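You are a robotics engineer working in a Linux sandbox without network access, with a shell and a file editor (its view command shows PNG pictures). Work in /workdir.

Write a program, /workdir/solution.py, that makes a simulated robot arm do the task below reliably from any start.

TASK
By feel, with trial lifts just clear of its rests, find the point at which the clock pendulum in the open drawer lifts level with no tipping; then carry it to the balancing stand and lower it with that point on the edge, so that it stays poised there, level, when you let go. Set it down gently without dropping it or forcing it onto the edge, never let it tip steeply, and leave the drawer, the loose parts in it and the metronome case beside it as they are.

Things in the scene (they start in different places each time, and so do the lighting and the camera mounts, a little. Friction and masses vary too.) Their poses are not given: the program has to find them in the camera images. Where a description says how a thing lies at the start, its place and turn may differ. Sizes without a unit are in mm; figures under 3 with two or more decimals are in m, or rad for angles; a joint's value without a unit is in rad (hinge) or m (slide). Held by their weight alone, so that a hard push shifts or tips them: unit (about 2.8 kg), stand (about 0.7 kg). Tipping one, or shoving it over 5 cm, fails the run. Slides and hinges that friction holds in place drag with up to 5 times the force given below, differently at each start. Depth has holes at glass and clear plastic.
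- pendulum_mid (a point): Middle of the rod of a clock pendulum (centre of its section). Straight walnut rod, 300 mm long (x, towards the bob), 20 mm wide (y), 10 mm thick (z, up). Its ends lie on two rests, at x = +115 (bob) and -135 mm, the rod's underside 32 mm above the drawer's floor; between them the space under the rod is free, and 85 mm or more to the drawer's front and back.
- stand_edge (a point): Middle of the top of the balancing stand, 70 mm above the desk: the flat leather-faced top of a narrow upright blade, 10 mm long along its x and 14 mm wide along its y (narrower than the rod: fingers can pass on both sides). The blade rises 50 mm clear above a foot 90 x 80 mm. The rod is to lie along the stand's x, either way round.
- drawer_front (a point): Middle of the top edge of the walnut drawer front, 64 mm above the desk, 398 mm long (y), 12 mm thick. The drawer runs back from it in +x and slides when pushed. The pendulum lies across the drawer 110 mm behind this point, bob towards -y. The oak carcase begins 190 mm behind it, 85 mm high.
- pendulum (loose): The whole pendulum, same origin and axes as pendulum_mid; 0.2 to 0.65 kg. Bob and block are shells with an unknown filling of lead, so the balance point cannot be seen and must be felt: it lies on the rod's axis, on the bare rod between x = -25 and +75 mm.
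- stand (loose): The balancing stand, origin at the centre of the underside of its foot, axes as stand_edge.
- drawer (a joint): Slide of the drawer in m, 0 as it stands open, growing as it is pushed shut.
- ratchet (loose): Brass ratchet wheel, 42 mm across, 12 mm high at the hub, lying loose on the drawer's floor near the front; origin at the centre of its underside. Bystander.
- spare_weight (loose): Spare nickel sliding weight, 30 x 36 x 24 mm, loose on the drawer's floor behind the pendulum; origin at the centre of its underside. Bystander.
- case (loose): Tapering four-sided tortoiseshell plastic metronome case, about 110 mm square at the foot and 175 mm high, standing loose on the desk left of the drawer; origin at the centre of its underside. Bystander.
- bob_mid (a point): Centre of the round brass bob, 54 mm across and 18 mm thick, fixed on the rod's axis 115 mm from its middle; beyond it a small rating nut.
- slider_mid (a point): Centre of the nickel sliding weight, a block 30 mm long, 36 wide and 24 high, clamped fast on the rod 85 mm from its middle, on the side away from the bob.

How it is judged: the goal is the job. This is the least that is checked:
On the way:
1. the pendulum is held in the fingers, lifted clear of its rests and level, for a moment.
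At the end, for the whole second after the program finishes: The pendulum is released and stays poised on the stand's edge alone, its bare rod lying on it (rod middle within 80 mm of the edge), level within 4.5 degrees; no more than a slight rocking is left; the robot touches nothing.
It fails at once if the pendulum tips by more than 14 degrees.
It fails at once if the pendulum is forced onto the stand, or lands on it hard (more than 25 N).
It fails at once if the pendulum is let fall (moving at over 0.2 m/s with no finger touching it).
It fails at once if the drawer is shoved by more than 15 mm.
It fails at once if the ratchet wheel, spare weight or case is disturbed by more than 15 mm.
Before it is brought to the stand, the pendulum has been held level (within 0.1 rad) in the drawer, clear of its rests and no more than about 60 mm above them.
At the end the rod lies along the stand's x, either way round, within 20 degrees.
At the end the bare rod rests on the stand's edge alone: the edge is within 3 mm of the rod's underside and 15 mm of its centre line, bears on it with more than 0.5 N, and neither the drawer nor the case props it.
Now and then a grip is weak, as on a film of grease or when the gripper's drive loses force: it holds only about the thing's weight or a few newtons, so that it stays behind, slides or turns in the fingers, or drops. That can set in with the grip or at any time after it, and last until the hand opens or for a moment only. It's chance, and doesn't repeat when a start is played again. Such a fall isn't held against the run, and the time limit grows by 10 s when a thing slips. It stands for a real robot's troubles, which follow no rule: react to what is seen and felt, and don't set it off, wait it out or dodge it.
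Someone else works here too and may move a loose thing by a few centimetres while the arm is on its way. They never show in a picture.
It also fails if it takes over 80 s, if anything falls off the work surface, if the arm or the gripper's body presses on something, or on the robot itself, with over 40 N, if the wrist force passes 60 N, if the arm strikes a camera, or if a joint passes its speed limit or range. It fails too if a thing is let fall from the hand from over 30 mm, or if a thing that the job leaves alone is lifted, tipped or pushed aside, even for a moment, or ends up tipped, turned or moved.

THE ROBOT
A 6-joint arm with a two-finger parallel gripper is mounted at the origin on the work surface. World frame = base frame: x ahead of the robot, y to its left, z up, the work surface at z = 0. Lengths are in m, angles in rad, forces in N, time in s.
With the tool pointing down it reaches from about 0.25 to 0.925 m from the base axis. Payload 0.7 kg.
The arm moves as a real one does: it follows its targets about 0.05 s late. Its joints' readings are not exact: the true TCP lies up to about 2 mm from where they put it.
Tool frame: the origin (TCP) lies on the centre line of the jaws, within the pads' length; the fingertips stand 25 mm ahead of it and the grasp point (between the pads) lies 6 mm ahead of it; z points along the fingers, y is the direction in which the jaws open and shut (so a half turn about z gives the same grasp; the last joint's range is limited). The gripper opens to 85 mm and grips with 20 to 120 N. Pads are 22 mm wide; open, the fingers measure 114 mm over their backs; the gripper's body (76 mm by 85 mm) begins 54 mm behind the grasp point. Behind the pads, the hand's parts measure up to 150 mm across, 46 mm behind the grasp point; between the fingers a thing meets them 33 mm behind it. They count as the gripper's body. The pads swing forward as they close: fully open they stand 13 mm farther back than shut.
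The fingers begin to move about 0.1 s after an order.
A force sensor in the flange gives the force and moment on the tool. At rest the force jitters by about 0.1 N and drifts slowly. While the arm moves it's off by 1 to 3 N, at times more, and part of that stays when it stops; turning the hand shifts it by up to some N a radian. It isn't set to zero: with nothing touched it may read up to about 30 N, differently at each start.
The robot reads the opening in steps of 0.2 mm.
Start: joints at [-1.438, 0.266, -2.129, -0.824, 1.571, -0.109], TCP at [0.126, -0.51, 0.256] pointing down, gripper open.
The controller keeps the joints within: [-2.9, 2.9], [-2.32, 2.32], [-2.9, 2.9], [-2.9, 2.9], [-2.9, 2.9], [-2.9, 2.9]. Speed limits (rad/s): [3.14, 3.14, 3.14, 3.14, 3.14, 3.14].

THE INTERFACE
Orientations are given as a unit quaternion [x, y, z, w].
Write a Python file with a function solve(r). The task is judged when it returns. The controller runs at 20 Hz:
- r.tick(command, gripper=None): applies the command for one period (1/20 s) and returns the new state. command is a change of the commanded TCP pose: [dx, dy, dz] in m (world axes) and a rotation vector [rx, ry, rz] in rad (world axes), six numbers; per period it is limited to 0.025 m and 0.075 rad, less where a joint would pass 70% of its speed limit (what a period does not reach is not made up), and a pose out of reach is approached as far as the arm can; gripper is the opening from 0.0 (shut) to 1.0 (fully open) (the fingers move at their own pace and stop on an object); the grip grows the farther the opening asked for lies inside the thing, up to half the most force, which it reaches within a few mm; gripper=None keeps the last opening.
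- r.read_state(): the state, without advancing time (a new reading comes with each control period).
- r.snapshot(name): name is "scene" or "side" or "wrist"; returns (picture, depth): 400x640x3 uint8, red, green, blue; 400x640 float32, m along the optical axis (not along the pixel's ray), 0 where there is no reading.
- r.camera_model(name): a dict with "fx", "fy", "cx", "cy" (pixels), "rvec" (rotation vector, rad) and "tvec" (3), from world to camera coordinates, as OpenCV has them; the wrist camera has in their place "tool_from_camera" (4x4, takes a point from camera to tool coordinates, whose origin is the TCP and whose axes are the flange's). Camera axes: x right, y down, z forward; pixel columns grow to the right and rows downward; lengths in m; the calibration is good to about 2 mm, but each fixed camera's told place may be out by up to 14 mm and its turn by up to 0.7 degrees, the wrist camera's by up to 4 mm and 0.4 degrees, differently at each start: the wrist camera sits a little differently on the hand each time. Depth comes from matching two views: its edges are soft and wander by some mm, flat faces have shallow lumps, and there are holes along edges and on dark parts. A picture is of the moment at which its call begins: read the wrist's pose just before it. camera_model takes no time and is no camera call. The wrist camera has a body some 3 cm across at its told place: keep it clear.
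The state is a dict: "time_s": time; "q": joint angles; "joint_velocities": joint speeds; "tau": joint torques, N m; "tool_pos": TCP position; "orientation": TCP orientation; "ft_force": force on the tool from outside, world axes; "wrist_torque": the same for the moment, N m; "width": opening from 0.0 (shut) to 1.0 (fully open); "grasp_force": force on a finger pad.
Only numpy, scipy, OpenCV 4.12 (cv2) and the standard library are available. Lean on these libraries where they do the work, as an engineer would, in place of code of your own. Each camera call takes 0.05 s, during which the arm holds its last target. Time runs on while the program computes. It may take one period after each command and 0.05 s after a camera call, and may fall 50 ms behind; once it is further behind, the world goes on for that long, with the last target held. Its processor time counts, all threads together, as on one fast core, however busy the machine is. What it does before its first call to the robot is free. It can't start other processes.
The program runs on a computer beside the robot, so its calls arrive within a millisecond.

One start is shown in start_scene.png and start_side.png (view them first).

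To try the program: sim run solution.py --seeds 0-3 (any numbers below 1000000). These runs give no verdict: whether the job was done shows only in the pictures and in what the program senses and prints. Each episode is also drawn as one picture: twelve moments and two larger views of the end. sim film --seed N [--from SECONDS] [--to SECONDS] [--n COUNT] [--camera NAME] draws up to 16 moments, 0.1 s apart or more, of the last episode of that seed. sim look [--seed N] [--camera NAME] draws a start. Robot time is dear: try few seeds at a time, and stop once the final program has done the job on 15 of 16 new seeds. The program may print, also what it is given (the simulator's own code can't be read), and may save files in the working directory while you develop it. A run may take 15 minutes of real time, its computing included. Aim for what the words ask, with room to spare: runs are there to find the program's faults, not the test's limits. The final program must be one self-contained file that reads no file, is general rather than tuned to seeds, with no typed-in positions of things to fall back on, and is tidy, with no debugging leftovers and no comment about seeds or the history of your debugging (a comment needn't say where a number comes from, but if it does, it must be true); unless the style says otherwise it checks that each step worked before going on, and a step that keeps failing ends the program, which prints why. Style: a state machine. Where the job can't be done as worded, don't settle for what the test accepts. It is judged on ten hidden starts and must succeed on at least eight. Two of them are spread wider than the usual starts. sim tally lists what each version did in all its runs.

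View /workdir/start_scene.png

View /workdir/start_side.png

```bash
cd /workdir; ls -la; sim --help; sim run --help; sim look --help; sim film --help; nproc; python3 -V
```

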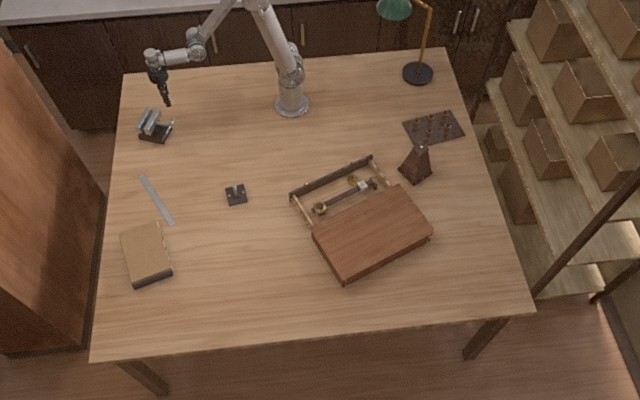

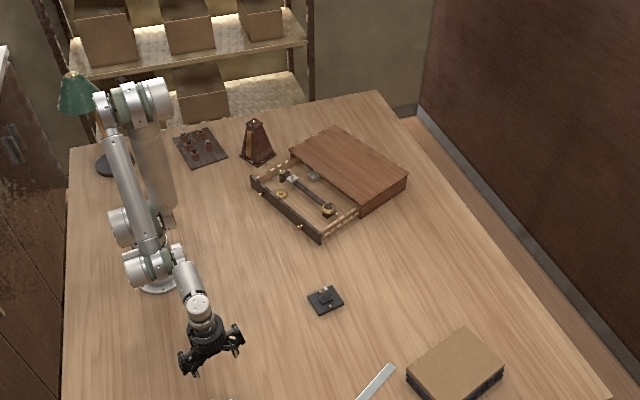

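```text
total 708
drwxr-xr-x  3 agent agent   4096 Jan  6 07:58 .
drwxr-xr-x 23 root  root    4096 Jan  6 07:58 ..
drwxr-xr-x  2 agent agent   4096 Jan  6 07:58 pics
-rw-r--r--  1 agent agent 355113 Jan  1  1970 start_scene.png
-rw-r--r--  1 agent agent 355753 Jan  1  1970 start_side.png
usage: sim [-h] {run,look,film,tally} ...

positional arguments:
  {run,look,film,tally}

options:
  -h, --help            show this help message and exit
usage: sim run [-h] [--seeds SEEDS] [--film] program

positional arguments:
  program

options:
  -h, --help     show this help message and exit
  --seeds SEEDS
  --film
usage: sim look [-h] [--seed SEED] [--camera CAMERA]

options:
  -h, --help       show this help message and exit
  --seed SEED
  --camera CAMERA
usage: sim film [-h] [--seed SEED] [--from START] [--to STOP] [--n N]
                [--camera CAMERA]

options:
  -h, --help       show this help message and exit
  --seed SEED
  --from START
  --to STOP
  --n N
  --camera CAMERA
4
Python 3.13.15
```

```bash
cd /workdir; mkdir -p dev; cat > dev/c0.py <<'E'
import numpy as np, pickle, time, os
def solve(r):
    d={'s':r.read_state()}
    for n in ('scene','side','wrist'):
        d[n]=(r.snapshot(n), r.camera_model(n))
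    print(d['s']); 
    for n in ('scene','side','wrist'): print(n,d[n][1])
    i=0
    while os.path.exists(f'/workdir/dev/s{i}.pkl'): i+=1
    pickle.dump(d,open(f'/workdir/dev/s{i}.pkl','wb'))
E
sim run dev/c0.py --seeds 0-0; ls dev pics; sim look --seed 1; sim look --seed 2 --camera wrist
```

```text
seed 0: ran (1.45 s)
  peaks (forces smoothed over 0.04 s; joint_speed as a share of its limit): {'wrist_N': 0.01, 'joint_speed': 0.0}
  printed:
    {'time_s': 0.0, 'q': array([-1.43810625,  0.26620431, -2.12905342, -0.8231339 ,  1.57080052,
           -0.10911566]), 'joint_velocities': array([ 0.00054477, -0.0002786 , -0.00129903,  0.00071732, -0.0005569 ,
            0.00022591]), 'tau': array([ 1.19463788e-02, -1.66741771e+01,  1.13406786e+01, -2.52739808e+00,
           -3.94531063e-03,  6.46058363e-03]), 'tool_pos': array([ 0.12566594, -0.50944786,  0.25579684]), 'orientation': array([ 7.87227943e-01, -6.16661759e-01, -4.73380789e-04, -4.65279574e-04]), 'ft_force': array([  5.61673857,  10.69930203, -17.91520197]), 'wrist_torque': array([ 0.37099678, -0.02087526,  0.10476062]), 'grasp_force': 0.0, 'width': 0.9988992974238876}
    scene {'fx': 517.8867357034553, 'fy': 517.8867357034553, 'cx': 319.7803005732469, 'cy': 197.86704750938068, 'rvec': array([ 2.01029778,  1.76872685, -0.49163792]), 'tvec': array([-0.16913454, -0.41611981,  2.41217674])}
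    side {'fx': 499.55030092064027, 'fy': 499.55030092064027, 'cx': 316.6563457750979, 'cy': 201.67326470129007, 'rvec': array([ 2.30807655, -0.37070416,  0.15807794]), 'tvec': array([-0.51668642,  0.22097581,  1.60148337])}
    wrist {'fx': 351.47718748918635, 'fy': 351.47718748918635, 'cx': 319.5340170906197, 'cy': 202.16232227652105, 'tool_from_camera': array([[ 4.10902797e-04, -9.52668395e-01, -3.04011120e-01,
             7.76771307e-02],
           [ 9.99999905e-01,  4.36302534e-04, -1.56207367e-05,
            -2.29671826e-02],
           [ 1.47522204e-04, -3.04011084e-01,  9.52668483e-01,
            -1.17671125e-01],
           [ 0.00000000e+00,  0.00000000e+00,  0.00000000e+00,
             1.00000000e+00]])}
1 run
dev:
c0.py
s0.pkl

pics:
picture: /workdir/pics/look_1.png
picture: /workdir/pics/look_2.png
```

View /workdir/pics/look_1.png

View /workdir/pics/look_2.png

```bash
cd /workdir; sim run dev/c0.py --seeds 1-7 | grep seed; ls dev; python3 -c "import matplotlib; print('mpl')"
```

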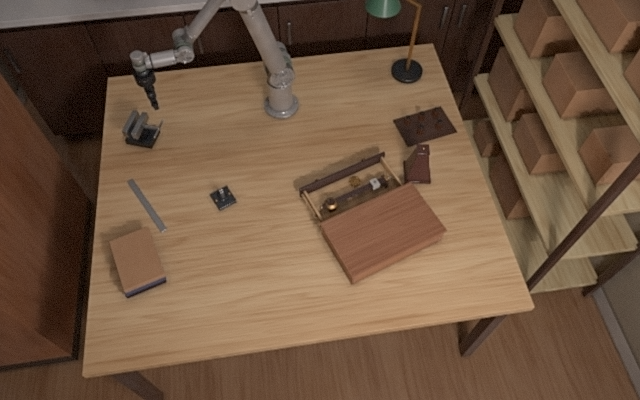

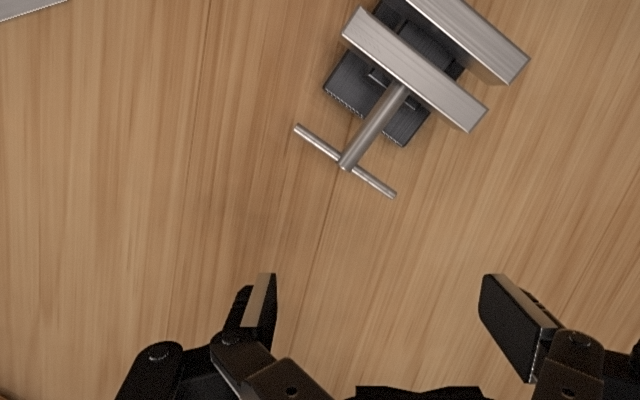

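```text
seed 1: ran (1.45 s)
seed 2: ran (1.45 s)
seed 3: ran (1.45 s)
seed 4: ran (1.45 s)
seed 5: ran (1.45 s)
seed 6: ran (1.45 s)
seed 7: ran (1.45 s)
c0.py
s0.pkl
s1.pkl
s2.pkl
s3.pkl
s4.pkl
s5.pkl
s6.pkl
s7.pkl
Traceback (most recent call last):
  File "<string>", line 1, in <module>
    import matplotlib; print('mpl')
    ^^^^^^^^^^^^^^^^^
ModuleNotFoundError: No module named 'matplotlib'
```

```bash
cd /workdir; cat > dev/u.py <<'E'
import numpy as np, cv2, pickle
from scipy.spatial.transform import Rotation as Rot
def cloud(depth,m,s=None):
    v,u=np.mgrid[:400,:640]
    P=np.stack([(u-m['cx'])/m['fx']*depth,(v-m['cy'])/m['fy']*depth,depth],-1)
    if 'rvec' in m:
        R=Rot.from_rotvec(m['rvec']).as_matrix(); return (P-m['tvec'])@R
    T=m['tool_from_camera']; R=Rot.from_quat(s['orientation']).as_matrix()
    return (P@T[:3,:3].T+T[:3,3])@R.T+s['tool_pos']
def top(P,ok,img,x0,x1,y0,y1,res,zmax=.12,dil=0):
    H,W=int((x1-x0)/res),int((y1-y0)/res)
    p=P[ok];c=img[ok];o=np.argsort(p[:,2]);p=p[o];c=c[o]
    i=((p[:,0]-x0)/res).astype(int);j=((p[:,1]-y0)/res).astype(int)
    k=(i>=0)&(i<H)&(j>=0)&(j<W)
    h=np.full((H,W),-1.);C=np.zeros((H,W,3),np.uint8)
    h[i[k],j[k]]=p[k,2];C[i[k],j[k]]=c[k][:,::-1]
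    hv=cv2.applyColorMap(np.clip((h+.01)/(zmax+.01)*255,0,255).astype(np.uint8),cv2.COLORMAP_TURBO);hv[h==-1]=0
    return hv,C
E
cat > dev/v0.py <<'E'
from u import *
rows=[]
for i in range(8):
    d=pickle.load(open(f's{i}.pkl','rb'));row=[]
    for n in('scene','side'):
        (im,dp),m=d[n];P=cloud(dp,m)
        hv,C=top(P,dp>0,im,0,1.1,-.75,.75,.005)
        row+=[hv]
        R=Rot.from_rotvec(m['rvec']).as_matrix(); print(i,n,-R.T@m['tvec'])
    rows.append(np.hstack(row))
cv2.imwrite('o.png',cv2.resize(np.vstack([np.hstack(rows[i:i+2]) for i in range(0,8,2)]),None,fx=1.5,fy=1.5,interpolation=0))
E
cd dev; python3 v0.py
```

View /workdir/dev/o.png

```text
0 scene [ 1.62676518 -0.05979929  1.83586979]
0 side [ 0.17630468 -1.11805086  1.264683  ]
1 scene [ 1.64350993 -0.04719653  1.8137073 ]
1 side [ 0.17458121 -1.09569392  1.30323435]
2 scene [ 1.63301953 -0.07887627  1.78983353]
2 side [ 0.17609456 -1.10455355  1.28006275]
3 scene [ 1.64533683 -0.06083052  1.81556132]
3 side [ 0.15567249 -1.08652756  1.26915205]
4 scene [ 1.64205333 -0.03817247  1.82205049]
4 side [ 0.19135811 -1.13445109  1.29482882]
5 scene [ 1.63691442 -0.06694709  1.81841516]
5 side [ 0.15471841 -1.10864876  1.28994689]
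6 scene [ 1.63031065 -0.05886043  1.82727396]
6 side [ 0.17317387 -1.10998119  1.28424525]
7 scene [ 1.61887333 -0.07037537  1.79180168]
7 side [ 0.15590557 -1.11785391  1.28999978]
```

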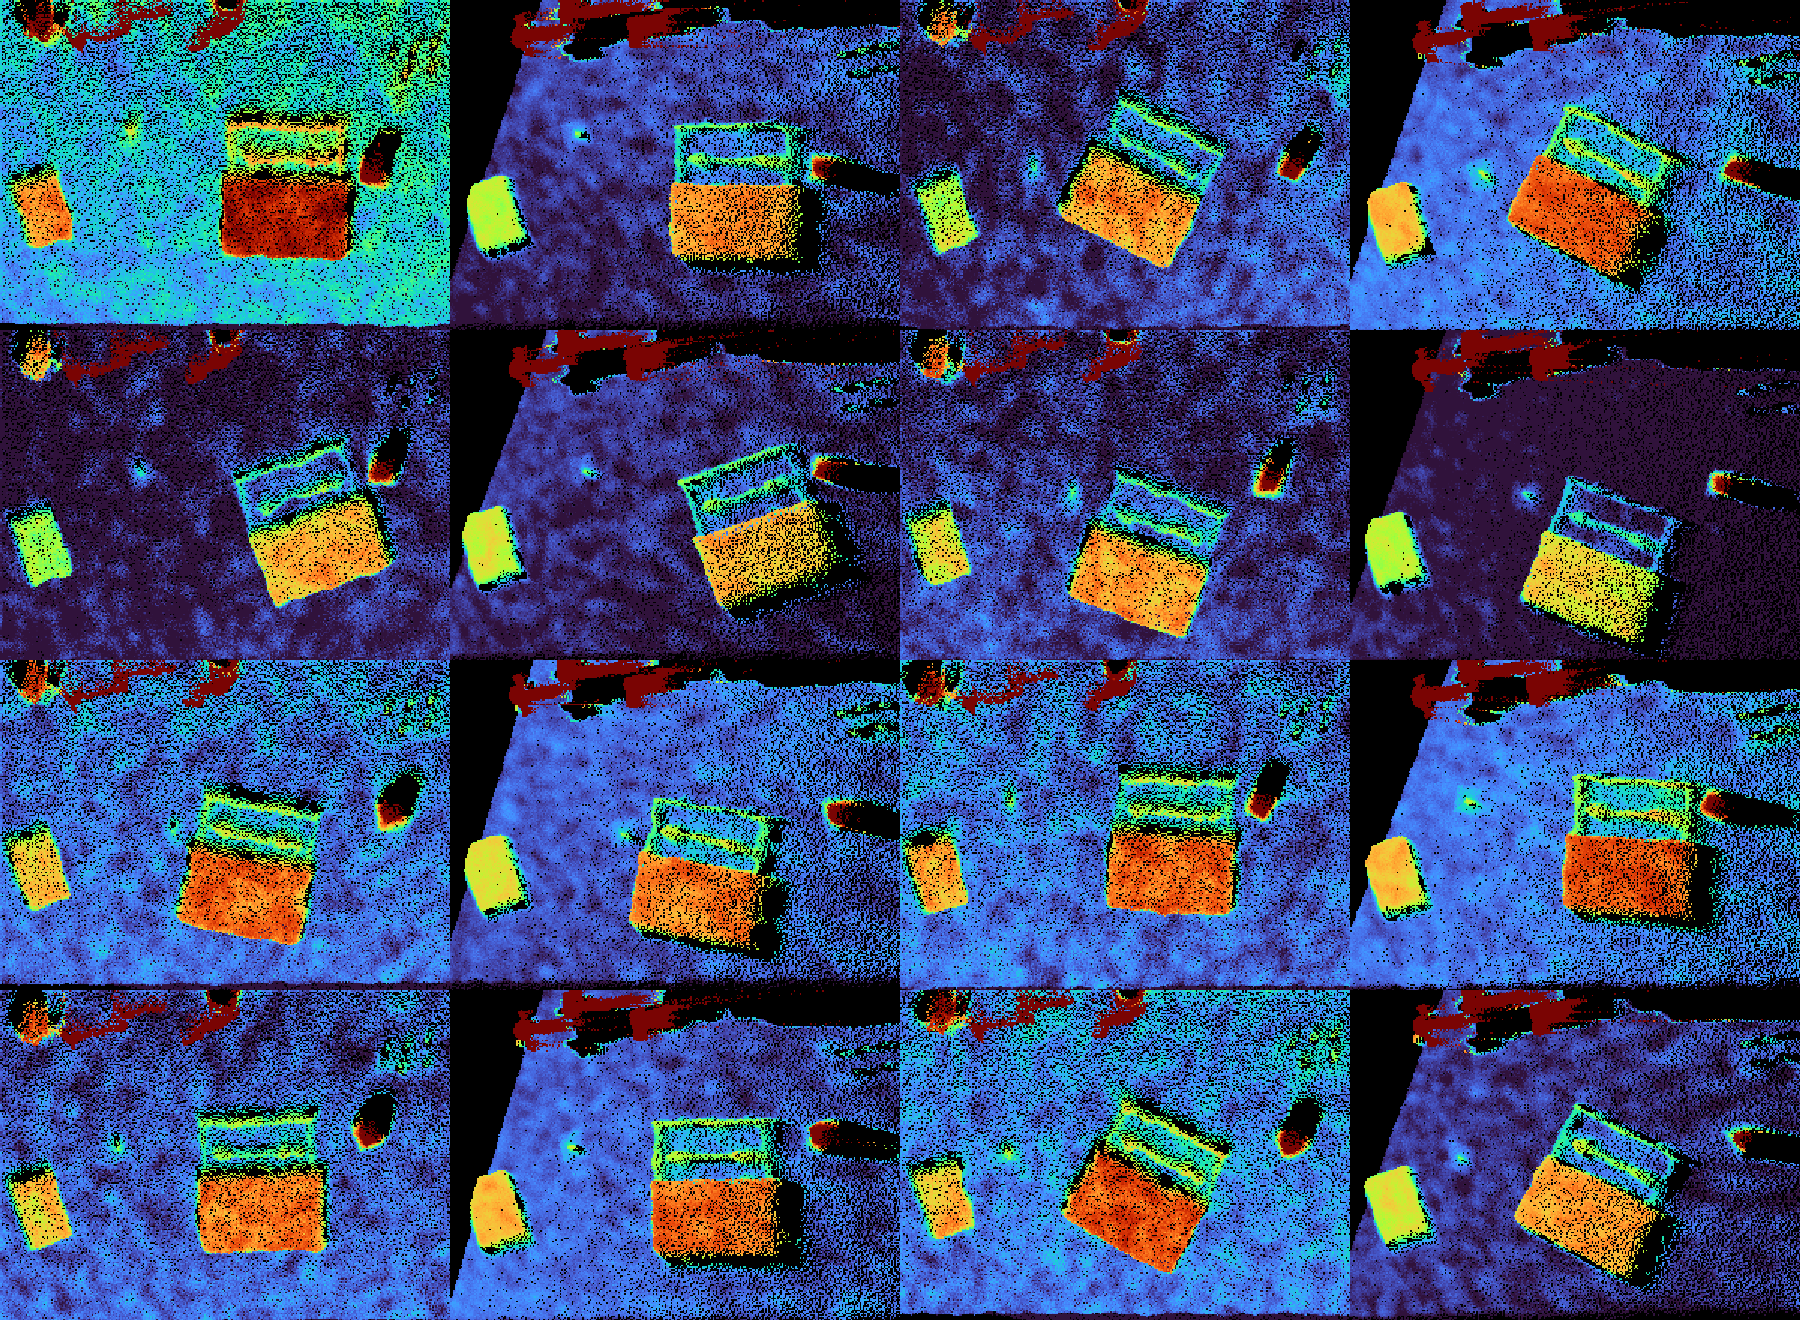

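```bash
cd /workdir/dev; cat > v1.py <<'E'
from u import *
rows=[]
for i in range(8):
    d=pickle.load(open(f's{i}.pkl','rb'));row=[]
    for n in('side',):
        (im,dp),m=d[n]
        res=.0022
        X,Y=np.mgrid[.25:.95:res,-.6:.65:res]
        P=np.stack([X,Y,0*X+.02],-1).reshape(-1,3)
        R=Rot.from_rotvec(m['rvec']).as_matrix();Q=P@R.T+m['tvec']
        u=(Q[:,0]/Q[:,2]*m['fx']+m['cx']).reshape(X.shape).astype('f');v=(Q[:,1]/Q[:,2]*m['fy']+m['cy']).reshape(X.shape).astype('f')
        row.append(cv2.remap(im[...,::-1],u,v,cv2.INTER_CUBIC))
    rows.append(np.hstack(row))
rows.append(rows[0]*0)
cv2.imwrite('o.png',np.vstack([np.hstack(rows[i:i+3]) for i in range(0,9,3)]))
E
python3 v1.py
```

View /workdir/dev/o.png

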